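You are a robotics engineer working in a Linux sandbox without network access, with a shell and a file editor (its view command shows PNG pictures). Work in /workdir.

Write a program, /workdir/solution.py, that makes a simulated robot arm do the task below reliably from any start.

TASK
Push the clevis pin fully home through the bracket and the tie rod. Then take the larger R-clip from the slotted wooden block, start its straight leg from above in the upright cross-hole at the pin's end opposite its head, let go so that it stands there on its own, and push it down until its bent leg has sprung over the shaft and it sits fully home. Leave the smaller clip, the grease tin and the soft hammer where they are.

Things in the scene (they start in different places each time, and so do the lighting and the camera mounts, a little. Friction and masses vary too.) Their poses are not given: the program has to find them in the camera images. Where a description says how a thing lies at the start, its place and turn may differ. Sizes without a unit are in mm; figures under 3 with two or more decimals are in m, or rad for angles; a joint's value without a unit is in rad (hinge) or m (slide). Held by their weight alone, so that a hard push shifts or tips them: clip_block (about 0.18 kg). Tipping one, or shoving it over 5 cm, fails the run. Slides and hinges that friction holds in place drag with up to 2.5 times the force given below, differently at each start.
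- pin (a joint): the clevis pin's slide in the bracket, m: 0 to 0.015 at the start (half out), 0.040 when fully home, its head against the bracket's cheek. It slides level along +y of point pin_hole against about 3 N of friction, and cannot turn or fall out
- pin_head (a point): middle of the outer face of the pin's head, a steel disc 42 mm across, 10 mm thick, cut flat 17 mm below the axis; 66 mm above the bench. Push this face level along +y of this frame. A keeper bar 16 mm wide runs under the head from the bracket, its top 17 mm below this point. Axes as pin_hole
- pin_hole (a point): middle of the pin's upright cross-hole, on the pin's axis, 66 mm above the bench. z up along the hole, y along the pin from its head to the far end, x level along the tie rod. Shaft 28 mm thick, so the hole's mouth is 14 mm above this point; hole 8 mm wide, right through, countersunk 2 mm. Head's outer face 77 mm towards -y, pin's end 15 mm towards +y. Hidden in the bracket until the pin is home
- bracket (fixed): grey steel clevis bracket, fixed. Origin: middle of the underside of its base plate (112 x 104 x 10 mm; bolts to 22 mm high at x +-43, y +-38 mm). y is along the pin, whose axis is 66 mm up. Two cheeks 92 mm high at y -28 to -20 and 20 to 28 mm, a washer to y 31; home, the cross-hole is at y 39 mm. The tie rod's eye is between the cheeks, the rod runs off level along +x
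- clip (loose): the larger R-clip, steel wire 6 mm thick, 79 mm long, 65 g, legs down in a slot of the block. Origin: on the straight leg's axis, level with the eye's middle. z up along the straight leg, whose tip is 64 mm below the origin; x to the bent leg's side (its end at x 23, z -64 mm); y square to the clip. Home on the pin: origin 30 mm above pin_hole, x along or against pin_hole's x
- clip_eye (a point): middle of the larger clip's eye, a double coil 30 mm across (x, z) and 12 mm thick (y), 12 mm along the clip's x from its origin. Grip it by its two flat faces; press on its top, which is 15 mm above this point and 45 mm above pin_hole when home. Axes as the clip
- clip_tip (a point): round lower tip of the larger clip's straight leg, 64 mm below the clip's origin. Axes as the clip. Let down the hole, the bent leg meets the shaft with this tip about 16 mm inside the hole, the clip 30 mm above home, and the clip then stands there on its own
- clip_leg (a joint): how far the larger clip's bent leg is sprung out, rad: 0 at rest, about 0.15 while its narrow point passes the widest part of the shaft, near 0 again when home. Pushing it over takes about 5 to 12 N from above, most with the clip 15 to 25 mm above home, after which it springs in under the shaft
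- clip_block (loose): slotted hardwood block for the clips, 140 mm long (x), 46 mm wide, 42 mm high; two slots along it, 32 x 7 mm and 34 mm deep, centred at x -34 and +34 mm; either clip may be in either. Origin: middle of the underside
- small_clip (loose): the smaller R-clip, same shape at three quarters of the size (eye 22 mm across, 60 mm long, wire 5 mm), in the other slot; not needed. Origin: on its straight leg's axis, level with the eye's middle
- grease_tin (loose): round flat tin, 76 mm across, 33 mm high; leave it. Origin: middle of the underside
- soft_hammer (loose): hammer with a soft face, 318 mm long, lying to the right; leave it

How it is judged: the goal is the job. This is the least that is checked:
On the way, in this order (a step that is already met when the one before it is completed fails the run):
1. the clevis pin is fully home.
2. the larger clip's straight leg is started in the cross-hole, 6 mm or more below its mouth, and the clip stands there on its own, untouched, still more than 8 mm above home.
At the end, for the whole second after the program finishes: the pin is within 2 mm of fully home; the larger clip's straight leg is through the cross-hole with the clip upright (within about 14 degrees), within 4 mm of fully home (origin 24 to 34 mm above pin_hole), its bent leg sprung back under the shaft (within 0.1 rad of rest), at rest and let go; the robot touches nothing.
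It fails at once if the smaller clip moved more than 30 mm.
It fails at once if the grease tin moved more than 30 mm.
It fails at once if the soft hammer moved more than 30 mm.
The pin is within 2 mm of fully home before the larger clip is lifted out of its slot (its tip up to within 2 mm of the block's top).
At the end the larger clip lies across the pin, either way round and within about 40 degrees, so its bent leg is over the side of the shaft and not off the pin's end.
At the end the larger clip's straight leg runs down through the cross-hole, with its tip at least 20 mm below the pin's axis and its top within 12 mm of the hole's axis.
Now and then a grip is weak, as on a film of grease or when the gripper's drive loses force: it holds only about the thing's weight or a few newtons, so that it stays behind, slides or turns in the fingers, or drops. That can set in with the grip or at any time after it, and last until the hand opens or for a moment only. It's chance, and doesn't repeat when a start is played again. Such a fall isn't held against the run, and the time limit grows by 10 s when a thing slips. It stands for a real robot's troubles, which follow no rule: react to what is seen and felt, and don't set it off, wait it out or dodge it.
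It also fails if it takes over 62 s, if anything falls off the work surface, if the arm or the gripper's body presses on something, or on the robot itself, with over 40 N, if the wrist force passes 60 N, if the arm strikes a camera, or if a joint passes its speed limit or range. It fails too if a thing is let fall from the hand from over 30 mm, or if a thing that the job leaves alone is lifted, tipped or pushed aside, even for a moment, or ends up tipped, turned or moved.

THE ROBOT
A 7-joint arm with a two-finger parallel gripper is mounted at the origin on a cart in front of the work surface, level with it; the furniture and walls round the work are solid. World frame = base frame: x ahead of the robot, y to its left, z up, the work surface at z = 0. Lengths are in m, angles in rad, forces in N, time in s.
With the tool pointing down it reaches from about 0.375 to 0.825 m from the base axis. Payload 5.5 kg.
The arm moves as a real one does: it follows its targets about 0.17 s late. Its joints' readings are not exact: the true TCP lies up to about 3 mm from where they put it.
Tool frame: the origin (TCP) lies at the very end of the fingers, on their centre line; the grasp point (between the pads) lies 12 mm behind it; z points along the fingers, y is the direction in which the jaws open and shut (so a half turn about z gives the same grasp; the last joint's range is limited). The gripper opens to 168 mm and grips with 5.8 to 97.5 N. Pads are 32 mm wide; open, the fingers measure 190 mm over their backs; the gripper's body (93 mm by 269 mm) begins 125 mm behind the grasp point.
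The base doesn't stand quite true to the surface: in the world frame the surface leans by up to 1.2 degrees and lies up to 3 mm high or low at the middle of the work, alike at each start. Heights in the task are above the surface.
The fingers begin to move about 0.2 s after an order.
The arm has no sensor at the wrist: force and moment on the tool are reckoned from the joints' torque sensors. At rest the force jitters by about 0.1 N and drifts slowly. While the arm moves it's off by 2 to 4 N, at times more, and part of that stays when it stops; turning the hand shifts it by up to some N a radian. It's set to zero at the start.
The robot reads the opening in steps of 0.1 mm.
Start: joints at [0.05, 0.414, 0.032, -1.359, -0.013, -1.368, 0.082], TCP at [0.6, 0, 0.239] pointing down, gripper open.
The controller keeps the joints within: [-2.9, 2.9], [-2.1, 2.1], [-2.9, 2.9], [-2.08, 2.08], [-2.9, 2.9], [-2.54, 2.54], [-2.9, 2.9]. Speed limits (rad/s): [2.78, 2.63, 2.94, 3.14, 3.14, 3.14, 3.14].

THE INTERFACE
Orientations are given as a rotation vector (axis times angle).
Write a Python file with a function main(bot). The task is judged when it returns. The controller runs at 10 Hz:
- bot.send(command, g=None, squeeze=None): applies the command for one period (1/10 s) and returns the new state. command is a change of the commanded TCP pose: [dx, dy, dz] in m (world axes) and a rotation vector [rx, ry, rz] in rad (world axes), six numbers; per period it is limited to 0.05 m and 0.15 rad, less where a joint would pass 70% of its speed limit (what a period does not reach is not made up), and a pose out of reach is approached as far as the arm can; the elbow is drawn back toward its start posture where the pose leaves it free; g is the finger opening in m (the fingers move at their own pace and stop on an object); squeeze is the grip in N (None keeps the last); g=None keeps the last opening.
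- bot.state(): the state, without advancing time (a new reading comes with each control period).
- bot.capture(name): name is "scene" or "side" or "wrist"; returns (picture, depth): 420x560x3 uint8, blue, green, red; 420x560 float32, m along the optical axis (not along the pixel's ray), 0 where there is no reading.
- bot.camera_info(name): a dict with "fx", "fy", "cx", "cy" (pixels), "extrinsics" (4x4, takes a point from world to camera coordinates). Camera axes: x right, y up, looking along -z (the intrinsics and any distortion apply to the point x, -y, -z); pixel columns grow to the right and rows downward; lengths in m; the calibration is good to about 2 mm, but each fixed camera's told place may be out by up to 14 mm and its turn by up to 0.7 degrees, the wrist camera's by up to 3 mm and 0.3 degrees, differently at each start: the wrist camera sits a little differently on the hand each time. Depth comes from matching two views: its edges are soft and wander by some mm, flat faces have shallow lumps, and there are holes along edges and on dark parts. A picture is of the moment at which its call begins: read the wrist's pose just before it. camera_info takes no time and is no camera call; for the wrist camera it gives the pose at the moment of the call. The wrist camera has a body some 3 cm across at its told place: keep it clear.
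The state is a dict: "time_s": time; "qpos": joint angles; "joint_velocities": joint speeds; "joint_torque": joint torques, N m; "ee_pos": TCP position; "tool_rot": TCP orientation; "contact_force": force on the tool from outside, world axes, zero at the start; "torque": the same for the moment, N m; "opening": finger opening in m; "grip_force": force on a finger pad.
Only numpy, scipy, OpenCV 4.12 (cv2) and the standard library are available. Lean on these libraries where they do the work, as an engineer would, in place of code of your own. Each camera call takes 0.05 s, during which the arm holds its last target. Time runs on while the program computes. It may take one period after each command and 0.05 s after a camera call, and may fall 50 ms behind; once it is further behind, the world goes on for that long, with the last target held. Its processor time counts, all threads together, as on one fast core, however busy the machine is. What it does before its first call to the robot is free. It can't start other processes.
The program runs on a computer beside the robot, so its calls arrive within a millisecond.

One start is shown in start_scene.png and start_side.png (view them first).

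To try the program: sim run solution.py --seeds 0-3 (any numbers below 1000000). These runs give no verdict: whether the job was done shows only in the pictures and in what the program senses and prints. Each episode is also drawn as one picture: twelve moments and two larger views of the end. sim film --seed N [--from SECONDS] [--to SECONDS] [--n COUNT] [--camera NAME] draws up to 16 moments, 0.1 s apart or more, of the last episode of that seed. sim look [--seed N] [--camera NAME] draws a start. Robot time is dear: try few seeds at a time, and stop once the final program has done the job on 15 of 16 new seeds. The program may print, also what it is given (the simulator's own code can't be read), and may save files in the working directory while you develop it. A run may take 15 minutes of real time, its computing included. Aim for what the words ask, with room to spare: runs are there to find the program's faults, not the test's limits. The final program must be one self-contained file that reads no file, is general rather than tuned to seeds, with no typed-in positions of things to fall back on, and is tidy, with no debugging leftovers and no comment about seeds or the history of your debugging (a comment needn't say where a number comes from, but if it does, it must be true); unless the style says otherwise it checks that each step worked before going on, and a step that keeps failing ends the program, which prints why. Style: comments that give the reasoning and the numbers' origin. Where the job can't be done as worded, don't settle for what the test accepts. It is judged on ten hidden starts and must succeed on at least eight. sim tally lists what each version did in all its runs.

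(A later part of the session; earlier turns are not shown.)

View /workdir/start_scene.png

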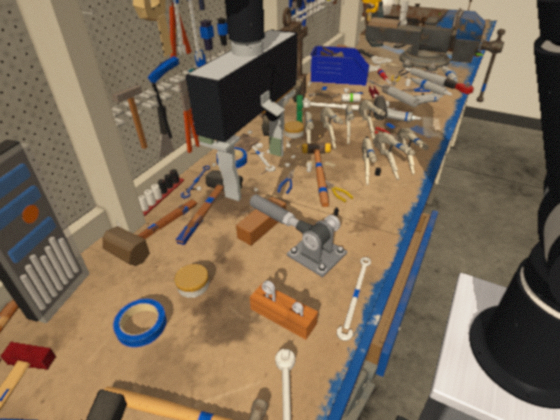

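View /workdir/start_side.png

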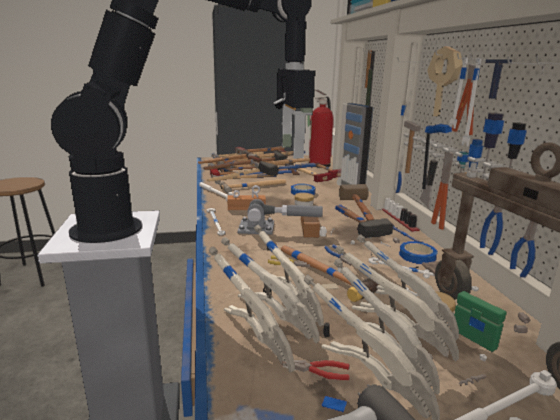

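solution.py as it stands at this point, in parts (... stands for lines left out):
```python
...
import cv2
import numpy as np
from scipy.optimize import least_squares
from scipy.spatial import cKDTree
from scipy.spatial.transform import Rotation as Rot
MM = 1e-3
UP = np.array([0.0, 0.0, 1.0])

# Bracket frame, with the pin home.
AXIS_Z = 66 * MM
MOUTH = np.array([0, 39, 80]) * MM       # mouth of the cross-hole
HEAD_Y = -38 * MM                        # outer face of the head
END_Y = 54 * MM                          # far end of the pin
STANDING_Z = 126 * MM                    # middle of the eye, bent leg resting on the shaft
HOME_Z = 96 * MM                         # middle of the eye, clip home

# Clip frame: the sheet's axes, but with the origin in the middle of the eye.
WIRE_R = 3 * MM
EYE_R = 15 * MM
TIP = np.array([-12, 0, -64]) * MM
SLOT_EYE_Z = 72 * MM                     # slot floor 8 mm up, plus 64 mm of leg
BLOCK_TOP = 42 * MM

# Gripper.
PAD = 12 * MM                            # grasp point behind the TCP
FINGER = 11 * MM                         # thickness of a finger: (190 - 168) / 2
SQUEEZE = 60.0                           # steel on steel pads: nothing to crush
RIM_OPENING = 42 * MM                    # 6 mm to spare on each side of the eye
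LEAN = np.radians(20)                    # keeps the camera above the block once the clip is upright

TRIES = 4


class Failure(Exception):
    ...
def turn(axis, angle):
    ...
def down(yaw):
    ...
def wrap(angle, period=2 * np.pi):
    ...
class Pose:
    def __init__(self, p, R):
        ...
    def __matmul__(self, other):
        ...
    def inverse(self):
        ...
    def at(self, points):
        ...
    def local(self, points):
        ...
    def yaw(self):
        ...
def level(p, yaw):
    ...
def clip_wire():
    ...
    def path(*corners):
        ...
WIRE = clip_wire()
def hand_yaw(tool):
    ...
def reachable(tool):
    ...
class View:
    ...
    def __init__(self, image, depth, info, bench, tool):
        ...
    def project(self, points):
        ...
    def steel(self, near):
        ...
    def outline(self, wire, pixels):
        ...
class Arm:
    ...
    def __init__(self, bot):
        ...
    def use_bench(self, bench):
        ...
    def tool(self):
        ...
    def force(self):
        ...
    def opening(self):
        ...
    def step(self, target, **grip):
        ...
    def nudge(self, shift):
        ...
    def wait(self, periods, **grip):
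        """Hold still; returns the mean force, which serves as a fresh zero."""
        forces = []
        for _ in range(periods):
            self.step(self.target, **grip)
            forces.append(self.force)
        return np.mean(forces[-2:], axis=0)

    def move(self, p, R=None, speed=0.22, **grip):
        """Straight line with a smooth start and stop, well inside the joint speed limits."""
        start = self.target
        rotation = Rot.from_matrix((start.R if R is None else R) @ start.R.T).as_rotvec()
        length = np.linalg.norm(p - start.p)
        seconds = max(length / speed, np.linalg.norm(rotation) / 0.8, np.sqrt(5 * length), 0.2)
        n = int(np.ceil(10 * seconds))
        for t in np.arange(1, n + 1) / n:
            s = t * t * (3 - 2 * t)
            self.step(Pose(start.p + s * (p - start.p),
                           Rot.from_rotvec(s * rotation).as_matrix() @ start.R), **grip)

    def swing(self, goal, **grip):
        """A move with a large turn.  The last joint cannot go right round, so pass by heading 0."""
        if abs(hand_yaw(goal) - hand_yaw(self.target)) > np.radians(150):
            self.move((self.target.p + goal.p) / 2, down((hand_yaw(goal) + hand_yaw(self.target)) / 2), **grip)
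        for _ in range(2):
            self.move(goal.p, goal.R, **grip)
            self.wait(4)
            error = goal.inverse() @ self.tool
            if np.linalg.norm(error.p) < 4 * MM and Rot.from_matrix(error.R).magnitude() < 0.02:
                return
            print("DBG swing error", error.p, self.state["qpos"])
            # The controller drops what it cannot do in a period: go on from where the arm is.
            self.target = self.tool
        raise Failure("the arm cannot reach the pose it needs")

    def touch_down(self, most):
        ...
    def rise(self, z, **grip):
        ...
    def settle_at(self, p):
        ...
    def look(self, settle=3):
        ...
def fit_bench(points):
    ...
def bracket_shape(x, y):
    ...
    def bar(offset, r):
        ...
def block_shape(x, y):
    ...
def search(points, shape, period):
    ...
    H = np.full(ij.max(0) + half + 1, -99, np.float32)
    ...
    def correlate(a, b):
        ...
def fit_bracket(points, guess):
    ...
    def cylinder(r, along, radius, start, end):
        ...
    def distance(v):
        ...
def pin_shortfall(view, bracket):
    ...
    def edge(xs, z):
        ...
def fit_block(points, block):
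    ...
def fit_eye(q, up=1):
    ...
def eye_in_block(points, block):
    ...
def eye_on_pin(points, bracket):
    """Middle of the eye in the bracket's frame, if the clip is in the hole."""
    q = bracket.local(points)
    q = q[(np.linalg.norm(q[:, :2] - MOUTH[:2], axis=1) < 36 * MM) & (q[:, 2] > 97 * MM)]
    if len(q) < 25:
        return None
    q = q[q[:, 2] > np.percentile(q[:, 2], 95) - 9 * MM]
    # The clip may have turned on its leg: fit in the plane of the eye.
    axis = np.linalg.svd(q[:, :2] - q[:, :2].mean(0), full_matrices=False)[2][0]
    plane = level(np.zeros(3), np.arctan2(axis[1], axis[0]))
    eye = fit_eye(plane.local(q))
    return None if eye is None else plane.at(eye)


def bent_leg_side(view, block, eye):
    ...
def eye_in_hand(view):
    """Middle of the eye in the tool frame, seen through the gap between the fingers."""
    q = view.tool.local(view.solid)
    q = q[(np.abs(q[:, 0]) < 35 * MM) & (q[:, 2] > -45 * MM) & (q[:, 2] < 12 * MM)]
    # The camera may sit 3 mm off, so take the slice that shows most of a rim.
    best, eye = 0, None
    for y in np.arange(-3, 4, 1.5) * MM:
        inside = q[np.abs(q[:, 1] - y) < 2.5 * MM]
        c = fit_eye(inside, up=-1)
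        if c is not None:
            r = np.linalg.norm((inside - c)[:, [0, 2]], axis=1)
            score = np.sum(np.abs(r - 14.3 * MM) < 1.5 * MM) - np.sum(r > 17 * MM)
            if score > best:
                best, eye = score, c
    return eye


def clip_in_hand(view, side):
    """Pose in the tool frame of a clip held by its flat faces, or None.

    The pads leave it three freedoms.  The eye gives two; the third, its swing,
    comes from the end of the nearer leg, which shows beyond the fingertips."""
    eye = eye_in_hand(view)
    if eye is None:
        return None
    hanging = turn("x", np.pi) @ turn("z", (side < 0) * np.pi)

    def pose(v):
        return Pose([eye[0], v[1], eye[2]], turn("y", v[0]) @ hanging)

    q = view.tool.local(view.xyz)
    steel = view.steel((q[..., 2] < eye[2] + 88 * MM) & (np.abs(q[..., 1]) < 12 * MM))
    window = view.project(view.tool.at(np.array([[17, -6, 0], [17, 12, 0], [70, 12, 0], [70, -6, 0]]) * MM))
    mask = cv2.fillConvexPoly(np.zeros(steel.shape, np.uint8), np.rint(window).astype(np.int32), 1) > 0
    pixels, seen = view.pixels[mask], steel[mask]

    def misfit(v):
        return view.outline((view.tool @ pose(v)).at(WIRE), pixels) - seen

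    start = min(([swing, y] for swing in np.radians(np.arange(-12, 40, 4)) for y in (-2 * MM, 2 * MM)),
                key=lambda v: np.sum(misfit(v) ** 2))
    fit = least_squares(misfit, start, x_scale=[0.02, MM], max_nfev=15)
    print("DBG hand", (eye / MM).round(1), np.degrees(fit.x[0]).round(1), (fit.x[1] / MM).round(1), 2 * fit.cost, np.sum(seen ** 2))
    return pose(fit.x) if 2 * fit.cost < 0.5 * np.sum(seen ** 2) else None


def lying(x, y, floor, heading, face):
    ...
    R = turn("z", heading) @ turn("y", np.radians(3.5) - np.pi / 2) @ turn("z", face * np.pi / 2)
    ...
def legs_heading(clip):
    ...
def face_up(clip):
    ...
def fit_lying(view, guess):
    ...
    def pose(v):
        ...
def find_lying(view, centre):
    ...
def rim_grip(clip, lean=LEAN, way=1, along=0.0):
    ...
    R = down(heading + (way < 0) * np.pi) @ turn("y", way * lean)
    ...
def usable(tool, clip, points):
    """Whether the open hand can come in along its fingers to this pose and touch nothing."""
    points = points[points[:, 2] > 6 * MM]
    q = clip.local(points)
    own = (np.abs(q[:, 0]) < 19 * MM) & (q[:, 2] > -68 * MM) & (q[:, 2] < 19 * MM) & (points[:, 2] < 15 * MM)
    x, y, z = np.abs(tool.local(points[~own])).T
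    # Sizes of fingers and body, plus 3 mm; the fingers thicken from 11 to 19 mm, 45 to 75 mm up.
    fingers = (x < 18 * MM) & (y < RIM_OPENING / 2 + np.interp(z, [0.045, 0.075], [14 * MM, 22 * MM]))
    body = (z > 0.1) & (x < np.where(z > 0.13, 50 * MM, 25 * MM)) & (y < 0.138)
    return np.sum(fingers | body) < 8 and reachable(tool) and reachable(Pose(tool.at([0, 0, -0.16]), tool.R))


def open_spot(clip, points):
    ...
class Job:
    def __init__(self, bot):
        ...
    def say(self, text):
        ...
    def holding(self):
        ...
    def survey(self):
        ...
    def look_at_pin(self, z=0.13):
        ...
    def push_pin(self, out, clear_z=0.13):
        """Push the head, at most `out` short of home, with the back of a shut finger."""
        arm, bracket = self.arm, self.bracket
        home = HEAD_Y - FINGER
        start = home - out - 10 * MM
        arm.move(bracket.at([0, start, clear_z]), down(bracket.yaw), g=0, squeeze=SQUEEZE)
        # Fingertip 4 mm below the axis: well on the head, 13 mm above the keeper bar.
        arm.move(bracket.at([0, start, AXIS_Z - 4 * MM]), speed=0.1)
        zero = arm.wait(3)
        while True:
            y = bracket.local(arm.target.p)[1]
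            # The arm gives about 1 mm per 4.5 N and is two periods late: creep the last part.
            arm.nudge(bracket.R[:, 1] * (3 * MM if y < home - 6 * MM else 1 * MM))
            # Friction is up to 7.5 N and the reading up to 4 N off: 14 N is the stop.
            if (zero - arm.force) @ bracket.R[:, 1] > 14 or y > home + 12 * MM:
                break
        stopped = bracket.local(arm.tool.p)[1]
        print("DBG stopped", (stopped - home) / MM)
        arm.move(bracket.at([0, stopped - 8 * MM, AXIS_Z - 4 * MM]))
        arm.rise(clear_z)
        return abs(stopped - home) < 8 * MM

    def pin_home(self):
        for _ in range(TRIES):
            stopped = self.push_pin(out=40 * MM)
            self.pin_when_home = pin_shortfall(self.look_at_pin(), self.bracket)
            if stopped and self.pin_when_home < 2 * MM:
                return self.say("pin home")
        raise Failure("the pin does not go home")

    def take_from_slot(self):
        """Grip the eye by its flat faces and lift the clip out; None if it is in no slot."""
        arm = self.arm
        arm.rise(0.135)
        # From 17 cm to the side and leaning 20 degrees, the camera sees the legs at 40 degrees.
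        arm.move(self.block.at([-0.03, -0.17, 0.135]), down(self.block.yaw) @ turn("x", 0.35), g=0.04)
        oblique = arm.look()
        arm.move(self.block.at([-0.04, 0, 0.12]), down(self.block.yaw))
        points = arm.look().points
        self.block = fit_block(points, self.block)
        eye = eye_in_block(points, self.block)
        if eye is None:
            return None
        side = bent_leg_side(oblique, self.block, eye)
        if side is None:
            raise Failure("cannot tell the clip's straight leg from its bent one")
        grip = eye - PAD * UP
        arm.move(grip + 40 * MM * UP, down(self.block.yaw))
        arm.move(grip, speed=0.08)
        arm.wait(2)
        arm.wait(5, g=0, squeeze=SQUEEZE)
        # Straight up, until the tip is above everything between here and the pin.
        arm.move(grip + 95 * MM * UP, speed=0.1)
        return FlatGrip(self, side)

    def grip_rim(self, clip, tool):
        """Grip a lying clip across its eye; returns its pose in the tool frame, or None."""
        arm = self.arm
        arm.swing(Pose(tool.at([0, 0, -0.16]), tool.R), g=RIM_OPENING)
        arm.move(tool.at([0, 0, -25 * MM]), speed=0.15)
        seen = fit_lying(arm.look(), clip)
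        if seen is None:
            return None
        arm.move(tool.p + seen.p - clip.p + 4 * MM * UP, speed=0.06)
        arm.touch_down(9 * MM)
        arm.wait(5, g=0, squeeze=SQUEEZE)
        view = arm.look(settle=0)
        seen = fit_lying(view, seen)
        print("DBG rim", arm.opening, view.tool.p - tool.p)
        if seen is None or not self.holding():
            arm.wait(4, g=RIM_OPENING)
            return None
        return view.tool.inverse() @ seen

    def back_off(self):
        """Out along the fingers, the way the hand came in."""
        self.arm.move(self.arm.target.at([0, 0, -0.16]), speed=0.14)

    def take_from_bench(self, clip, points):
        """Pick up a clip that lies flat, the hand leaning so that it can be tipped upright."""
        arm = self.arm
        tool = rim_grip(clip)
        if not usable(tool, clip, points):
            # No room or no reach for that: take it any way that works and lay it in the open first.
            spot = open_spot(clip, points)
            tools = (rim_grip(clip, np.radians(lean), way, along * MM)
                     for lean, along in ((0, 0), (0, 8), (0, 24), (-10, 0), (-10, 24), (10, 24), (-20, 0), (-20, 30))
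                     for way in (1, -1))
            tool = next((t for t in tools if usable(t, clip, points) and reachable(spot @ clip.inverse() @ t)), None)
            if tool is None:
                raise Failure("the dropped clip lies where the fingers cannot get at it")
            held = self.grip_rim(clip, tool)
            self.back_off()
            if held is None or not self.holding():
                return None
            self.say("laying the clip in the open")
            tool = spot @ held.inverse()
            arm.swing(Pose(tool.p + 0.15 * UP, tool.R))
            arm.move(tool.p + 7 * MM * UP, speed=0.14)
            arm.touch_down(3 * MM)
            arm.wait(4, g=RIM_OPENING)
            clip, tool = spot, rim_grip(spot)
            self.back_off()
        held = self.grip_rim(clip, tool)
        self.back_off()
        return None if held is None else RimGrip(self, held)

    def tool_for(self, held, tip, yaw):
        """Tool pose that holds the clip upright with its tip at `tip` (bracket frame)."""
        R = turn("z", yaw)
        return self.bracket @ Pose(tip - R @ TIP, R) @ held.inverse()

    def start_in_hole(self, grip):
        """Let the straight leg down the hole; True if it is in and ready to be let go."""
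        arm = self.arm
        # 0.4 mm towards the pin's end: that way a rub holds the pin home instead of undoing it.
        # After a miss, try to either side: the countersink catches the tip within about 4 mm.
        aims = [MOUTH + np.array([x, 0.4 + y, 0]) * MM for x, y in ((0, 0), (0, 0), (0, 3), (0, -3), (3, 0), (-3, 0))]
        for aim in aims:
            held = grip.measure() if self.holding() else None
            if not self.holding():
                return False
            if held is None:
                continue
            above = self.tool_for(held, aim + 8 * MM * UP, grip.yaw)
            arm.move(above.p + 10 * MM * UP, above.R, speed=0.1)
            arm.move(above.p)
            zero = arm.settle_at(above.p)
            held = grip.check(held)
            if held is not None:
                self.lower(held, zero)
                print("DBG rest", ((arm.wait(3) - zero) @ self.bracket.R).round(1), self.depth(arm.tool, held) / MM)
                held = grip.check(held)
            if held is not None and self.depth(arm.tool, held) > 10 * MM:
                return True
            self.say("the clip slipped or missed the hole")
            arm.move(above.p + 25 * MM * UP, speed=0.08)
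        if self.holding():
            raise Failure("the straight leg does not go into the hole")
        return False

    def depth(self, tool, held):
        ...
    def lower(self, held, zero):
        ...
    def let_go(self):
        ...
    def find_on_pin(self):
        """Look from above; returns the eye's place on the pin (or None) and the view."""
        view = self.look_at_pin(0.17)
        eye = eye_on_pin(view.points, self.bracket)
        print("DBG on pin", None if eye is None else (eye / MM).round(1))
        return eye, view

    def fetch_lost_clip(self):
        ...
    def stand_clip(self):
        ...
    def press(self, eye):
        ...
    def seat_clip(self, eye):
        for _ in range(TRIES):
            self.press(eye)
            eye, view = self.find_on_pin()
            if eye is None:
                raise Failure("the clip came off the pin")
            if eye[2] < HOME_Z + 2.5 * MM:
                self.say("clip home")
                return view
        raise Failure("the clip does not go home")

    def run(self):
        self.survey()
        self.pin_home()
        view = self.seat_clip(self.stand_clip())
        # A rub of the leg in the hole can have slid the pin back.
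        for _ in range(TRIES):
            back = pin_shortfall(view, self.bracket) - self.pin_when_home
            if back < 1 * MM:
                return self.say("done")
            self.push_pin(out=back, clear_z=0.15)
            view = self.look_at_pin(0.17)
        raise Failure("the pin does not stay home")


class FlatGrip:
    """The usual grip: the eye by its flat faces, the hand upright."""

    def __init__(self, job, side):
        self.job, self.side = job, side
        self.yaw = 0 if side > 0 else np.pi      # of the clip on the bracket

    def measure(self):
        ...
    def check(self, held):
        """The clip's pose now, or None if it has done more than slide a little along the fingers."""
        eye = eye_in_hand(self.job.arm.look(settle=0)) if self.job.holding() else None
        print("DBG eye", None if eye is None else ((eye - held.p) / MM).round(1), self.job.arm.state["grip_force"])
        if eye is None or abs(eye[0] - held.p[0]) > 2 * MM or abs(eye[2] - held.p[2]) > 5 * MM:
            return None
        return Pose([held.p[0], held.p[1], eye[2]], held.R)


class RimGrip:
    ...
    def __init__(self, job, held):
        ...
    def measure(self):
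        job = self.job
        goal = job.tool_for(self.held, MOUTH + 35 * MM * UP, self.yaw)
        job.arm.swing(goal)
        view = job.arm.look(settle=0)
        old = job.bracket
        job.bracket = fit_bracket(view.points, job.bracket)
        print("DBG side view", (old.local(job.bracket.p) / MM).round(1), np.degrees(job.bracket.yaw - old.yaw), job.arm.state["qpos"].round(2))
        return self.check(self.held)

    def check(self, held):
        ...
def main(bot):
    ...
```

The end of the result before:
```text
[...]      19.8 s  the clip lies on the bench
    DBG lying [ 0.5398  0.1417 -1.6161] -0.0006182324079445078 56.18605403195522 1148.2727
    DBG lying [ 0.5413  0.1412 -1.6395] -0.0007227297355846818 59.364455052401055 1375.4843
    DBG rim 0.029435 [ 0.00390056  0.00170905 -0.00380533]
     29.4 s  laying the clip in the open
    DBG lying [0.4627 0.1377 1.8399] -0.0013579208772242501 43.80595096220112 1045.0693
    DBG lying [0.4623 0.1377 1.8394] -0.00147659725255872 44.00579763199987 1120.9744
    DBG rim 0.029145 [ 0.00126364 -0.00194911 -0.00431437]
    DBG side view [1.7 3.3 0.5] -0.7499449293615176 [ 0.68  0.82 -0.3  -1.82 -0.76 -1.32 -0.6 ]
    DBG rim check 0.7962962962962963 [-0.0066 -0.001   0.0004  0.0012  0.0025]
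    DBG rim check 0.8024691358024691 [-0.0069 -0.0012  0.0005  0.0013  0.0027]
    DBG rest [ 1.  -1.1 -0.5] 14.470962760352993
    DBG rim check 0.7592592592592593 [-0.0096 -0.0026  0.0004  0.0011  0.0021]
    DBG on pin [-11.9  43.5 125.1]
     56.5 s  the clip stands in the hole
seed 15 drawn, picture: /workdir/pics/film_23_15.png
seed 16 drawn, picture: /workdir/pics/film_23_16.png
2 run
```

```bash
cd /workdir; python3 - <<'E'
import re
s=open('solution.py').read()
def rep(a,b):
    global s
    assert a in s,a
    s=s.replace(a,b)
rep('''                print("DBG rest", ((arm.wait(3) - zero) @ self.bracket.R).round(1), self.depth(arm.tool, held) / MM)
''','''                arm.wait(3)
''')
s=''.join(l for l in s.splitlines(True) if 'DBG' not in l)
rep("        old = job.bracket\n","")
rep("END_Y = 54 * MM                          # far end of the pin\n","")
rep("# steel on steel pads: nothing to crush","# N; firm, as the steel eye cannot be crushed")
rep("speed=0.22, **grip","speed=0.26, **grip")
rep("np.linalg.norm(rotation) / 0.8","np.linalg.norm(rotation) / 0.95")
rep('''"""Straight line with a smooth start and stop, well inside the joint speed limits."""''',
    '''"""Straight line with a smooth start and stop.

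        The peak rate is 1.5 times the mean, so turning stays under the 0.15 rad a
        period allowed; the acceleration stays under 1.2 m/s^2."""''')
rep("The last joint cannot go right round, so pass by heading 0.","The last joint cannot go right round: keep to the front.")
rep("self.arm.move(self.arm.target.at([0, 0, -0.16]), speed=0.14)","self.arm.move(self.arm.target.at([0, 0, -0.16]), speed=0.18)")
rep('''        arm.swing(Pose(tool.at([0, 0, -0.16]), tool.R), g=RIM_OPENING)''','''        arm.swing(Pose(tool.at([0, 0, -approach]), tool.R), g=RIM_OPENING)''')
rep("def grip_rim(self, clip, tool):","def grip_rim(self, clip, tool, approach):")
rep('''    def back_off(self):
        """Out along the fingers, the way the hand came in."""
        self.arm.move(self.arm.target.at([0, 0, -0.16]), speed=0.18)
''','''    def back_off(self, distance):
        """Out along the fingers, the way the hand came in."""
        self.arm.move(self.arm.target.at([0, 0, -distance]), speed=0.18)
''')
a=s.index("    def take_from_bench"); b=s.index("    def tool_for")
s=s[:a]+'''    def lay_in_the_open(self, clip, points):
        """Take a lying clip any way that works and lay it where there is room; returns its new pose."""
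        arm = self.arm
        spot = open_spot(clip, points)
        # Lean in degrees, and mm from the eye towards the tips: the surest grips first.
        choices = ((0, 0), (0, 8), (0, 24), (-10, 0), (-10, 24), (10, 24), (-20, 0), (-20, 30))
        tools = (rim_grip(clip, np.radians(lean), way, along * MM) for lean, along in choices for way in (1, -1))
        tool = next((t for t in tools if usable(t, clip, points) and reachable(spot @ clip.inverse() @ t)), None)
        if tool is None:
            raise Failure("the dropped clip lies where the fingers cannot get at it")
        held = self.grip_rim(clip, tool, APPROACH)
        self.back_off(APPROACH)
        if held is None or not self.holding():
            return None
        self.say("laying the clip in the open")
        tool = spot @ held.inverse()
        arm.swing(Pose(tool.p + APPROACH * UP, tool.R))
        # Heights are good to 3 mm, so the clip is let go at most 7 mm above the bench.
        arm.move(tool.p + 7 * MM * UP, speed=0.14)
        arm.touch_down(3 * MM)
        arm.wait(4, g=RIM_OPENING)
        self.back_off(40 * MM)
        return spot

    def take_from_bench(self, clip, points):
        """Pick up a clip that lies flat, the hand leaning so that it can be tipped upright."""
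        approach = APPROACH
        if not usable(rim_grip(clip), clip, points):
            clip, approach = self.lay_in_the_open(clip, points), 40 * MM
            if clip is None:
                return None
        held = self.grip_rim(clip, rim_grip(clip), approach)
        self.back_off(APPROACH)
        return None if held is None else RimGrip(self, held)

'''+s[b:]
rep("reachable(Pose(tool.at([0, 0, -0.16]), tool.R))","reachable(Pose(tool.at([0, 0, -APPROACH]), tool.R))")
rep("\nTRIES = 4","APPROACH = 0.15                          # from the bench, this clears the bracket with room to spare\n\nTRIES = 4")
rep('''    return None if eye is None else plane.at(eye)
''','''    if eye is None:
        return None
    # With the leg in the hole the eye is 12 mm off its axis, give or take the clip's lean.
    eye = plane.at(eye)
    in_hole = np.linalg.norm(eye[:2] - MOUTH[:2]) < 24 * MM and HOME_Z - 8 * MM < eye[2] < STANDING_Z + 8 * MM
    return eye if in_hole else None
''')
rep("(q[:, 2] > -45 * MM) & (q[:, 2] < 12 * MM)","(q[:, 2] > -45 * MM) & (q[:, 2] < 16 * MM)")
rep(" or abs(eye[2] - held.p[2]) > 5 * MM","")
rep("more than slide a little along","more than slide along")
rep("if stopped and self.pin_when_home < 2 * MM:","# The hard stop is the proof; the picture, good to some 1.5 mm, shows it was the right one.\n            if stopped and self.pin_when_home < 3 * MM:")
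a=s.index("        for _ in range(TRIES):\n            back ="); b=s.index("class FlatGrip")
s=s[:a]+'''        back = pin_shortfall(view, self.bracket) - self.pin_when_home
        if back > 1 * MM and not self.push_pin(out=back, clear_z=0.15):
            raise Failure("the pin slid back and does not go home again")
        self.say("done")


'''+s[b:]
rep('''        eye = eye_on_pin(view.points, self.bracket)
        return eye, view''','''        return eye_on_pin(view.points, self.bracket), view''')
open('solution.py','w').write(s)
E
cat solution.py
```

```text
"""Push the clevis pin home, stand the larger R-clip in its cross-hole, press it home.

Everything is measured with the wrist camera.  The held clip and the bracket are
measured in the same picture, so the errors of the camera mount and of the joint
readings (3 mm each) cancel where it matters: leg against hole.

All poses are in the bench frame (the world frame levelled to the fitted bench),
in metres.  Sizes of things come from the task sheet unless noted otherwise.
"""
import cv2
import numpy as np
from scipy.optimize import least_squares
from scipy.spatial import cKDTree
from scipy.spatial.transform import Rotation as Rot

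MM = 1e-3
UP = np.array([0.0, 0.0, 1.0])

# Bracket frame, with the pin home.
AXIS_Z = 66 * MM
MOUTH = np.array([0, 39, 80]) * MM       # mouth of the cross-hole
HEAD_Y = -38 * MM                        # outer face of the head
STANDING_Z = 126 * MM                    # middle of the eye, bent leg resting on the shaft
HOME_Z = 96 * MM                         # middle of the eye, clip home

# Clip frame: the sheet's axes, but with the origin in the middle of the eye.
WIRE_R = 3 * MM
EYE_R = 15 * MM
TIP = np.array([-12, 0, -64]) * MM
SLOT_EYE_Z = 72 * MM                     # slot floor 8 mm up, plus 64 mm of leg
BLOCK_TOP = 42 * MM

# Gripper.
PAD = 12 * MM                            # grasp point behind the TCP
FINGER = 11 * MM                         # thickness of a finger: (190 - 168) / 2
SQUEEZE = 60.0                           # N; firm, as the steel eye cannot be crushed
RIM_OPENING = 42 * MM                    # 6 mm to spare on each side of the eye
LEAN = np.radians(20)                    # keeps the camera above the block once the clip is upright
APPROACH = 0.15                          # from the bench, this clears the bracket with room to spare

TRIES = 4


class Failure(Exception):
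    """A step that cannot be completed; the text says why."""


# ---------------------------------------------------------------- geometry

def turn(axis, angle):
    return Rot.from_euler(axis, angle).as_matrix()


def down(yaw):
    """Tool pointing down, its x (the camera's side) at the given heading."""
    return turn("z", yaw) @ turn("x", np.pi)


def wrap(angle, period=2 * np.pi):
    return (angle + period / 2) % period - period / 2


class Pose:
    def __init__(self, p, R):
        self.p, self.R = np.array(p, float), R

    def __matmul__(self, other):
        return Pose(self.at(other.p), self.R @ other.R)

    def inverse(self):
        return Pose(-self.p @ self.R, self.R.T)

    def at(self, points):
        return self.p + np.asarray(points) @ self.R.T

    def local(self, points):
        return (points - self.p) @ self.R

    @property
    def yaw(self):
        return np.arctan2(self.R[1, 0], self.R[0, 0])


def level(p, yaw):
    return Pose(p, turn("z", yaw))


def clip_wire():
    """Points along the middle of the clip's wire.

    The bends of the bent leg were read off camera pictures."""
    def path(*corners):
        xz = np.vstack([np.linspace(a, b, int(np.hypot(*np.subtract(a, b)) / 1.5) + 2)
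                        for a, b in zip(corners, corners[1:])])
        return np.c_[xz[:, 0], np.zeros(len(xz)), xz[:, 1]]
    a = np.linspace(0, 2 * np.pi, 36, endpoint=False)
    coils = [np.c_[12 * np.cos(a), np.full(len(a), y), 12 * np.sin(a)] for y in (-3, 3)]
    straight = path((-12, 0), (-12, -61))
    bent = path((-5, -13), (1, -18), (5, -25), (5.5, -30), (4, -36), (-1.5, -45), (8, -61))
    return np.vstack(coils + [straight, bent]) * MM


WIRE = clip_wire()


# ---------------------------------------------------------------- the robot

def hand_yaw(tool):
    """Heading of the camera's side of the hand, taken from the jaws' axis so that a lean does not matter."""
    return np.arctan2(tool.R[0, 1], -tool.R[1, 1])


def reachable(tool):
    """The elbow's and the last joint's limits, by link lengths fitted to the arm's own readings."""
    wrist = tool.at([0, 0, -0.444])
    return 0.46 < np.linalg.norm(wrist - 0.335 * UP) < 0.85 \
        and abs(hand_yaw(tool) - np.arctan2(wrist[1], wrist[0])) < np.radians(155)


class View:
    """One wrist camera picture, with the poses of the camera and the tool."""

    def __init__(self, image, depth, info, bench, tool):
        self.image, self.depth, self.tool = image, depth, tool
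        self.focal = np.array([info["fx"], info["fy"]])
        self.centre = np.array([info["cx"], info["cy"]])
        T = np.linalg.inv(info["extrinsics"])
        self.camera = bench.inverse() @ Pose(T[:3, 3], T[:3, :3] @ np.diag([1.0, -1, -1]))
        self.pixels = np.stack(np.indices(depth.shape)[::-1], -1)
        self.rays = np.dstack([(self.pixels - self.centre) / self.focal, np.ones(depth.shape)])
        self.xyz = self.camera.at(self.rays * depth[..., None])
        # Depth is smeared across edges, leaving points in mid-air: keep flat patches.
        filled = np.where(depth > 0, depth, cv2.medianBlur(depth, 3))
        jump = cv2.morphologyEx(filled, cv2.MORPH_GRADIENT, np.ones((3, 3), np.uint8))
        self.solid = self.xyz[(depth > 0) & (jump < 8 * MM)]
        # What lies beyond the fingertips is not the robot.
        self.points = self.solid[tool.local(self.solid)[:, 2] > 5 * MM]

    def project(self, points):
        q = self.camera.local(points)
        return q[:, :2] / q[:, 2:] * self.focal + self.centre

    def steel(self, near):
        """How much of each pixel is steel (0..1), within 2 pixels of the mask `near`.

        Steel is grey in sun and shade alike; bench and block are warm.  Colour
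        edges are sharp where depth edges wander."""
        b, _, r = cv2.split(self.image.astype(np.float32))
        tint = (r - b) / (r + b + 1)
        # The light's colour varies, so go by the bench: steel is about 0.17 cooler.
        cooler = np.median(tint[np.abs(self.xyz[..., 2]) < 3 * MM]) - tint
        grey = np.clip((cooler - 0.025) / 0.12, 0, 1) * (cooler < 0.35)
        return grey * cv2.dilate((near & (self.depth > 0)).astype(np.uint8), np.ones((5, 5), np.uint8))

    def outline(self, wire, pixels):
        """How much of each of the pixels the wire would cover (0..1)."""
        radius = WIRE_R * self.focal[0] / self.camera.local(wire)[:, 2]
        uv = self.project(wire)
        gap = np.hypot(pixels[:, :1] - uv[:, 0], pixels[:, 1:] - uv[:, 1]) - radius
        return np.clip(0.5 - gap.min(1) / 2, 0, 1)


class Arm:
    """Keeps the commanded pose and turns absolute targets into the bot's steps."""

    def __init__(self, bot):
        self.bot = bot
        self.bench = Pose(np.zeros(3), np.eye(3))
        self.state = bot.state()
        self.target = self.tool

    def use_bench(self, bench):
        self.target = bench.inverse() @ self.bench @ self.target
        self.bench = bench

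    @property
    def tool(self):
        R = Rot.from_rotvec(self.state["tool_rot"]).as_matrix()
        return self.bench.inverse() @ Pose(self.state["ee_pos"], R)

    @property
    def force(self):
        return self.state["contact_force"] @ self.bench.R

    @property
    def opening(self):
        return self.state["opening"]

    def step(self, target, **grip):
        rotation = Rot.from_matrix(target.R @ self.target.R.T).as_rotvec()
        command = np.r_[self.bench.R @ (target.p - self.target.p), self.bench.R @ rotation]
        self.state = self.bot.send(command, **grip)
        self.target = target

    def nudge(self, shift):
        self.step(Pose(self.target.p + shift, self.target.R))

    def wait(self, periods, **grip):
        """Hold still; returns the mean force, which serves as a fresh zero."""
        forces = []
        for _ in range(periods):
            self.step(self.target, **grip)
            forces.append(self.force)
        return np.mean(forces[-2:], axis=0)

    def move(self, p, R=None, speed=0.26, **grip):
        """Straight line with a smooth start and stop.

        The peak rate is 1.5 times the mean, so turning stays under the 0.15 rad a
        period allowed; the acceleration stays under 1.2 m/s^2."""
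        start = self.target
        rotation = Rot.from_matrix((start.R if R is None else R) @ start.R.T).as_rotvec()
        length = np.linalg.norm(p - start.p)
        seconds = max(length / speed, np.linalg.norm(rotation) / 0.95, np.sqrt(5 * length), 0.2)
        n = int(np.ceil(10 * seconds))
        for t in np.arange(1, n + 1) / n:
            s = t * t * (3 - 2 * t)
            self.step(Pose(start.p + s * (p - start.p),
                           Rot.from_rotvec(s * rotation).as_matrix() @ start.R), **grip)

    def swing(self, goal, **grip):
        """A move with a large turn.  The last joint cannot go right round: keep to the front."""
        if abs(hand_yaw(goal) - hand_yaw(self.target)) > np.radians(150):
            self.move((self.target.p + goal.p) / 2, down((hand_yaw(goal) + hand_yaw(self.target)) / 2), **grip)
        for _ in range(2):
            self.move(goal.p, goal.R, **grip)
            self.wait(4)
            error = goal.inverse() @ self.tool
            if np.linalg.norm(error.p) < 4 * MM and Rot.from_matrix(error.R).magnitude() < 0.02:
                return
            # The controller drops what it cannot do in a period: go on from where the arm is.
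            self.target = self.tool
        raise Failure("the arm cannot reach the pose it needs")

    def touch_down(self, most):
        """Creep down until something is felt, then stand just clear of it.

        Against the bench the arm's lag costs some 50 N per mm a period, hence the small steps."""
        zero = self.wait(3)
        for _ in range(int(most / (0.4 * MM))):
            self.nudge(-0.4 * MM * UP)
            if (self.force - zero)[2] > 4:
                return self.nudge((self.tool.p[2] - self.target.p[2] + 0.5 * MM) * UP)

    def rise(self, z, **grip):
        if self.target.p[2] < z:
            self.move(np.r_[self.target.p[:2], z], speed=0.12, **grip)

    def settle_at(self, p):
        """Joint friction leaves the arm up to 1 mm off its target: take that out."""
        self.wait(3)
        error = p - self.tool.p
        if np.linalg.norm(error) > 8 * MM:
            raise Failure("the arm cannot reach the pose it needs")
        self.nudge(error)
        return self.wait(3)

    def look(self, settle=3):
        """The arm runs 0.17 s late, so let it come to rest first."""
        if settle:
            self.wait(settle)
        self.state = self.bot.state()
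        info = self.bot.camera_info("wrist")
        return View(*self.bot.capture("wrist"), info, self.bench, self.tool)


# ---------------------------------------------------------------- finding things

def fit_bench(points):
    p = points[::5]
    A, plane = np.c_[p[:, :2], np.ones(len(p))], np.zeros(3)
    for band in (15, 6, 3, 2):
        on = np.abs(p[:, 2] - A @ plane) < band * MM
        plane = np.linalg.lstsq(A[on], p[on, 2], rcond=None)[0]
    tilt = Rot.align_vectors([[-plane[0], -plane[1], 1]], [UP])[0]
    return Pose(plane[2] * UP, tilt.as_matrix())


def bracket_shape(x, y):
    """Height in mm, and where it is known.  The rod's radii are from depth pictures."""
    def bar(offset, r):
        return (np.abs(offset) < r) * (66 + np.sqrt(np.maximum(r * r - offset * offset, 0)))
    plate = (np.abs(x) < 56) & (np.abs(y) < 52)
    height = np.maximum.reduce([10.0 * plate, bar(x, 26) * (np.abs(y) < 30),
                                bar(y, np.where(x < 90, 12, 18)) * (x > 0)])
    return height, plate | (x > 0) & (x < 130) & (np.abs(y) < 35)


def block_shape(x, y):
    """The block with an eye over each slot and a margin of bare bench."""
    eyes = (np.abs(np.abs(x) - 34) < 12) & (np.abs(y) < 6)
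    height = np.where(eyes, 72.0, 42.0 * ((np.abs(x) < 70) & (np.abs(y) < 23)))
    return height, (np.abs(x) < 82) & (np.abs(y) < 35)


def search(points, shape, period):
    """Slide and turn a height template over the height map; returns pose and rms misfit in mm."""
    cell, half = 4, 34
    p = points[(points[:, 2] > -0.01) & (points[:, 2] < 0.12)] / MM
    corner = p[:, :2].min(0) - half * cell
    ij = np.rint((p[:, :2] - corner) / cell).astype(int)
    H = np.full(ij.max(0) + half + 1, -99, np.float32)
    np.maximum.at(H, tuple(ij.T), p[:, 2].astype(np.float32))
    seen = (H > -99).astype(np.float32)
    H *= seen
    gx, gy = (np.indices((2 * half + 1,) * 2) - half) * cell

    def correlate(a, b):
        return cv2.matchTemplate(a, b.astype(np.float32), cv2.TM_CCORR)

    best, pose = np.inf, None
    for yaw in np.arange(-period / 2, period / 2, np.radians(7.5)):
        c, s = np.cos(yaw), np.sin(yaw)
        h, known = shape(c * gx + s * gy, c * gy - s * gx)
        squares = correlate(H * H, known) - 2 * correlate(H, h * known) + correlate(seen, h * h * known)
        unseen = 1 - correlate(seen, known) / known.sum()
        # An unseen cell counts as 20 mm wrong, so that hiding is no advantage.
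        cost = np.where(unseen < 0.4, squares / known.sum() + unseen * 20 ** 2, np.inf)
        i = np.unravel_index(cost.argmin(), cost.shape)
        if cost[i] < best:
            best, pose = cost[i], level(np.r_[corner + (np.array(i) + half) * cell, 0] * MM, yaw)
    return pose, np.sqrt(best)


def fit_bracket(points, guess):
    """Fit the round tops of the cheeks, the pin and the tie rod."""
    def cylinder(r, along, radius, start, end):
        a, b = r - radius, np.maximum(start - along, along - end)
        return np.hypot(np.maximum(a, 0), np.maximum(b, 0)) + np.minimum(np.maximum(a, b), 0)

    def distance(v):
        x, y, z = level(v[:3], v[3]).local(p).T / MM
        from_pin, from_rod = np.hypot(x, z - 66), np.hypot(y, z - 66)
        return np.minimum.reduce([
            cylinder(from_pin, y, 26, -28, 28),
            cylinder(from_pin, y, 14, -78, 54),
            cylinder(from_rod, x, np.interp(x, [26, 60, 62], [15, 12, 10]), 0, 84),
            cylinder(from_rod, x, 18, 98, 250)])

    x, y, z = guess.local(points).T / MM
    p = points[(x > -50) & (x < 170) & (np.abs(y) < 60) & (z > 66) & (z < 100)]
    if len(p) < 300:
        raise Failure("the bracket is not in view")
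    p = p[::max(1, len(p) // 1500)]
    v = np.r_[guess.p, guess.yaw]
    for scale in (3, 1):
        fit = least_squares(distance, v, loss="cauchy", f_scale=scale,
                            x_scale=[MM, MM, MM, 0.01], max_nfev=20)
        v = fit.x
    if np.mean(np.abs(fit.fun) < 2) < 0.55:
        raise Failure("what was taken for the bracket does not have its shape")
    return level(v[:3], v[3])


def pin_shortfall(view, bracket):
    """How far the pin's end is from where it is when home.

    Needs the camera above the bracket, so that both the pin's end and the edge
    of the base plate stand out against the bench."""
    steel = view.steel(bracket.local(view.xyz)[..., 2] > 4 * MM).astype(np.float32)

    def edge(xs, z):
        y = np.arange(44, 60, 0.25)
        lines = np.array([view.project(bracket.at(np.c_[np.full_like(y, x), y, np.full_like(y, z)] * MM))
< truncated lines 365-625 >
...acket_shape, 2 * np.pi)
        block, block_misfit = search(points, block_shape, np.pi)
        if bracket_misfit > 32 or block_misfit > 22:
            raise Failure("the bracket or the clip block was not found")
        self.bracket, self.block = fit_bracket(points, bracket), fit_block(points, block)

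    def look_at_pin(self, z=0.13):
        """A view down on the pin's end, clear of the fingers."""
        self.arm.rise(z)
        self.arm.move(self.bracket.at([-35 * MM, MOUTH[1], z]), down(self.bracket.yaw), g=0.04)
        view = self.arm.look()
        self.bracket = fit_bracket(view.points, self.bracket)
        return view

    def push_pin(self, out, clear_z=0.13):
        """Push the head, at most `out` short of home, with the back of a shut finger."""
        arm, bracket = self.arm, self.bracket
        home = HEAD_Y - FINGER
        start = home - out - 10 * MM
        arm.move(bracket.at([0, start, clear_z]), down(bracket.yaw), g=0, squeeze=SQUEEZE)
        # Fingertip 4 mm below the axis: well on the head, 13 mm above the keeper bar.
        arm.move(bracket.at([0, start, AXIS_Z - 4 * MM]), speed=0.1)
        zero = arm.wait(3)
        while True:
            y = bracket.local(arm.target.p)[1]
            # The arm gives about 1 mm per 4.5 N and is two periods late: creep the last part.
            arm.nudge(bracket.R[:, 1] * (3 * MM if y < home - 6 * MM else 1 * MM))
            # Friction is up to 7.5 N and the reading up to 4 N off: 14 N is the stop.
            if (zero - arm.force) @ bracket.R[:, 1] > 14 or y > home + 12 * MM:
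                break
        stopped = bracket.local(arm.tool.p)[1]
        arm.move(bracket.at([0, stopped - 8 * MM, AXIS_Z - 4 * MM]))
        arm.rise(clear_z)
        return abs(stopped - home) < 8 * MM

    def pin_home(self):
        for _ in range(TRIES):
            stopped = self.push_pin(out=40 * MM)
            self.pin_when_home = pin_shortfall(self.look_at_pin(), self.bracket)
            # The hard stop is the proof; the picture, good to some 1.5 mm, shows it was the right one.
            if stopped and self.pin_when_home < 3 * MM:
                return self.say("pin home")
        raise Failure("the pin does not go home")

    def take_from_slot(self):
        """Grip the eye by its flat faces and lift the clip out; None if it is in no slot."""
        arm = self.arm
        arm.rise(0.135)
        # From 17 cm to the side and leaning 20 degrees, the camera sees the legs at 40 degrees.
        arm.move(self.block.at([-0.03, -0.17, 0.135]), down(self.block.yaw) @ turn("x", 0.35), g=0.04)
        oblique = arm.look()
        arm.move(self.block.at([-0.04, 0, 0.12]), down(self.block.yaw))
        points = arm.look().points
        self.block = fit_block(points, self.block)
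        eye = eye_in_block(points, self.block)
        if eye is None:
            return None
        side = bent_leg_side(oblique, self.block, eye)
        if side is None:
            raise Failure("cannot tell the clip's straight leg from its bent one")
        grip = eye - PAD * UP
        arm.move(grip + 40 * MM * UP, down(self.block.yaw))
        arm.move(grip, speed=0.08)
        arm.wait(2)
        arm.wait(5, g=0, squeeze=SQUEEZE)
        # Straight up, until the tip is above everything between here and the pin.
        arm.move(grip + 95 * MM * UP, speed=0.1)
        return FlatGrip(self, side)

    def grip_rim(self, clip, tool, approach):
        """Grip a lying clip across its eye; returns its pose in the tool frame, or None."""
        arm = self.arm
        arm.swing(Pose(tool.at([0, 0, -approach]), tool.R), g=RIM_OPENING)
        arm.move(tool.at([0, 0, -25 * MM]), speed=0.15)
        seen = fit_lying(arm.look(), clip)
        if seen is None:
            return None
        arm.move(tool.p + seen.p - clip.p + 4 * MM * UP, speed=0.06)
        arm.touch_down(9 * MM)
        arm.wait(5, g=0, squeeze=SQUEEZE)
        view = arm.look(settle=0)
        seen = fit_lying(view, seen)
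        if seen is None or not self.holding():
            arm.wait(4, g=RIM_OPENING)
            return None
        return view.tool.inverse() @ seen

    def back_off(self, distance):
        """Out along the fingers, the way the hand came in."""
        self.arm.move(self.arm.target.at([0, 0, -distance]), speed=0.18)

    def lay_in_the_open(self, clip, points):
        """Take a lying clip any way that works and lay it where there is room; returns its new pose."""
        arm = self.arm
        spot = open_spot(clip, points)
        # Lean in degrees, and mm from the eye towards the tips: the surest grips first.
        choices = ((0, 0), (0, 8), (0, 24), (-10, 0), (-10, 24), (10, 24), (-20, 0), (-20, 30))
        tools = (rim_grip(clip, np.radians(lean), way, along * MM) for lean, along in choices for way in (1, -1))
        tool = next((t for t in tools if usable(t, clip, points) and reachable(spot @ clip.inverse() @ t)), None)
        if tool is None:
            raise Failure("the dropped clip lies where the fingers cannot get at it")
        held = self.grip_rim(clip, tool, APPROACH)
        self.back_off(APPROACH)
        if held is None or not self.holding():
            return None
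        self.say("laying the clip in the open")
        tool = spot @ held.inverse()
        arm.swing(Pose(tool.p + APPROACH * UP, tool.R))
        # Heights are good to 3 mm, so the clip is let go at most 7 mm above the bench.
        arm.move(tool.p + 7 * MM * UP, speed=0.14)
        arm.touch_down(3 * MM)
        arm.wait(4, g=RIM_OPENING)
        self.back_off(40 * MM)
        return spot

    def take_from_bench(self, clip, points):
        """Pick up a clip that lies flat, the hand leaning so that it can be tipped upright."""
        approach = APPROACH
        if not usable(rim_grip(clip), clip, points):
            clip, approach = self.lay_in_the_open(clip, points), 40 * MM
            if clip is None:
                return None
        held = self.grip_rim(clip, rim_grip(clip), approach)
        self.back_off(APPROACH)
        return None if held is None else RimGrip(self, held)

    def tool_for(self, held, tip, yaw):
        """Tool pose that holds the clip upright with its tip at `tip` (bracket frame)."""
        R = turn("z", yaw)
        return self.bracket @ Pose(tip - R @ TIP, R) @ held.inverse()

    def start_in_hole(self, grip):
        """Let the straight leg down the hole; True if it is in and ready to be let go."""
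        arm = self.arm
        # 0.4 mm towards the pin's end: that way a rub holds the pin home instead of undoing it.
        # After a miss, try to either side: the countersink catches the tip within about 4 mm.
        aims = [MOUTH + np.array([x, 0.4 + y, 0]) * MM for x, y in ((0, 0), (0, 0), (0, 3), (0, -3), (3, 0), (-3, 0))]
        for aim in aims:
            held = grip.measure() if self.holding() else None
            if not self.holding():
                return False
            if held is None:
                continue
            above = self.tool_for(held, aim + 8 * MM * UP, grip.yaw)
            arm.move(above.p + 10 * MM * UP, above.R, speed=0.1)
            arm.move(above.p)
            zero = arm.settle_at(above.p)
            held = grip.check(held)
            if held is not None:
                self.lower(held, zero)
                arm.wait(3)
                held = grip.check(held)
            if held is not None and self.depth(arm.tool, held) > 10 * MM:
                return True
            self.say("the clip slipped or missed the hole")
            arm.move(above.p + 25 * MM * UP, speed=0.08)
        if self.holding():
            raise Failure("the straight leg does not go into the hole")
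        return False

    def depth(self, tool, held):
        return MOUTH[2] - self.bracket.local((tool @ held).at(TIP))[2]

    def lower(self, held, zero):
        """Down until the bent leg is about to meet the shaft, or something resists."""
        arm = self.arm
        while self.depth(arm.target, held) < 15 * MM and self.holding():
            force = arm.force - zero
            if force[2] > 6:
                return arm.nudge((arm.tool.p[2] - arm.target.p[2]) * UP)
            # Give way to the countersink's sideways push, beyond the 2 N the reading wanders.
            sideways = force[:2] - np.clip(force[:2], -2, 2)
            # Slowly round the mouth, where a miss would meet solid steel.
            pace = 0.6 if -4 * MM < self.depth(arm.target, held) < 6 * MM else 1.3
            arm.nudge(np.r_[np.clip(0.1 * sideways, -0.6, 0.6), -pace] * MM)

    def let_go(self):
        """Open, and draw the fingers straight back off the eye."""
        self.arm.wait(5, g=self.arm.opening + 24 * MM)
        self.arm.move(self.arm.target.at([0, 0, -45 * MM]), speed=0.1)

    def find_on_pin(self):
        """Look from above; returns the eye's place on the pin (or None) and the view."""
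        view = self.look_at_pin(0.17)
        return eye_on_pin(view.points, self.bracket), view

    def fetch_lost_clip(self):
        """Look over the bench from bracket to block and take the clip from wherever it is."""
        arm = self.arm
        middle = (self.bracket.p + self.block.p) / 2
        for back in (0.05, -0.03):
            arm.move(middle + [-back, 0, 0.25], down(0), g=0.16)
            view = arm.look()
            if eye_in_block(view.points, self.block) is not None:
                self.say("the clip is still in its slot")
                return self.take_from_slot()
            clip = find_lying(view, middle)
            if clip is not None:
                self.say("the clip lies on the bench")
                return self.take_from_bench(clip, np.vstack([view.points, self.surroundings]))
        raise Failure("the clip was lost, and is neither in its slot nor flat on the bench")

    def stand_clip(self):
        """Get the clip standing in the hole on its own; returns its eye in the bracket's frame."""
        for attempt in range(TRIES):
            grip = self.fetch_lost_clip() if attempt else self.take_from_slot()
            if grip is not None and self.holding():
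                if self.start_in_hole(grip):
                    self.let_go()
                # Also after a drop: over the hole it may have fallen into place.
                eye, _ = self.find_on_pin()
                if eye is not None:
                    self.say("the clip stands in the hole")
                    return eye
            self.say("the clip is not in the hand, nor on the pin")
            self.arm.rise(0.15)
        raise Failure("the clip keeps getting away")

    def press(self, eye):
        """Press on the top of the eye with the shut fingertips until the clip stops."""
        arm, bracket = self.arm, self.bracket
        top = eye + EYE_R * UP
        arm.move(bracket.at(top + 14 * MM * UP), down(bracket.yaw), g=0)
        arm.move(bracket.at(top + 5 * MM * UP))
        zero = arm.wait(3)
        home = HOME_Z + EYE_R
        while True:
            _, y, z = bracket.local(arm.target.p)
            # The spring takes up to 12 N and has let go by 6 mm above home; there 10 N is the stop.
            near = z < home + 6 * MM
            if (arm.force - zero)[2] > (10 if near else 18) or z < home - 9 * MM:
                break
            # A clip that stood leaning along the pin comes upright as it goes down: go with it.
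            square = np.clip(MOUTH[1] - y, -0.3 * MM, 0.3 * MM) * (z < top[2] - 4 * MM)
            arm.nudge(bracket.R @ [0, square, -0.8 * MM if near else -1.1 * MM])
        arm.move(arm.target.p + 30 * MM * UP, speed=0.1)

    def seat_clip(self, eye):
        for _ in range(TRIES):
            self.press(eye)
            eye, view = self.find_on_pin()
            if eye is None:
                raise Failure("the clip came off the pin")
            if eye[2] < HOME_Z + 2.5 * MM:
                self.say("clip home")
                return view
        raise Failure("the clip does not go home")

    def run(self):
        self.survey()
        self.pin_home()
        view = self.seat_clip(self.stand_clip())
        # A rub of the leg in the hole can have slid the pin back.
        back = pin_shortfall(view, self.bracket) - self.pin_when_home
        if back > 1 * MM and not self.push_pin(out=back, clear_z=0.15):
            raise Failure("the pin slid back and does not go home again")
        self.say("done")


class FlatGrip:
    """The usual grip: the eye by its flat faces, the hand upright."""

    def __init__(self, job, side):
        self.job, self.side = job, side
        self.yaw = 0 if side > 0 else np.pi      # of the clip on the bracket

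    def measure(self):
        """Beside the pin's end the leg shows against the bench, with the bracket next to it."""
        job = self.job
        job.arm.move(job.bracket.at([0, 0.085, 0.155]), down(job.bracket.yaw))
        view = job.arm.look()
        job.bracket = fit_bracket(view.points, job.bracket)
        return clip_in_hand(view, self.side)

    def check(self, held):
        """The clip's pose now, or None if it has done more than slide along the fingers."""
        eye = eye_in_hand(self.job.arm.look(settle=0)) if self.job.holding() else None
        if eye is None or abs(eye[0] - held.p[0]) > 2 * MM:
            return None
        return Pose([held.p[0], held.p[1], eye[2]], held.R)


class RimGrip:
    """The grip on a clip picked off the bench: across the eye, legs towards the camera's side.

    With the clip upright the hand lies nearly level, beyond the pin's end."""

    def __init__(self, job, held):
        self.job, self.held = job, held
        # The way round that puts the hand beyond the pin's end, turned a little if reach demands it.
        square = 0 if (held.R.T @ [0, 0, -1])[1] > 0 else np.pi
        yaws = [square + np.radians(extra) for extra in (0, -10, 10, -20, 20)]
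        self.yaw = next((yaw for yaw in yaws if reachable(job.tool_for(held, MOUTH, yaw))), None)
        if self.yaw is None:
            raise Failure("the hole is out of reach with the hand level")

    def measure(self):
        job = self.job
        goal = job.tool_for(self.held, MOUTH + 35 * MM * UP, self.yaw)
        job.arm.swing(goal)
        view = job.arm.look(settle=0)
        job.bracket = fit_bracket(view.points, job.bracket)
        return self.check(self.held)

    def check(self, held):
        """The clip faces the camera: its wire must still be at the depth where it was gripped."""
        view = self.job.arm.look(settle=0)
        wire = (view.tool @ held).at(WIRE)
        u, v = np.rint(view.project(wire)).astype(int).T
        error = view.depth[v, u] - (view.camera.local(wire)[:, 2] - WIRE_R)
        return held if self.job.holding() and np.mean(np.abs(error) < 5 * MM) > 0.5 else None


def main(bot):
    job = Job(bot)
    try:
        job.run()
    except Failure as why:
        job.say("stopped: %s" % why)
```

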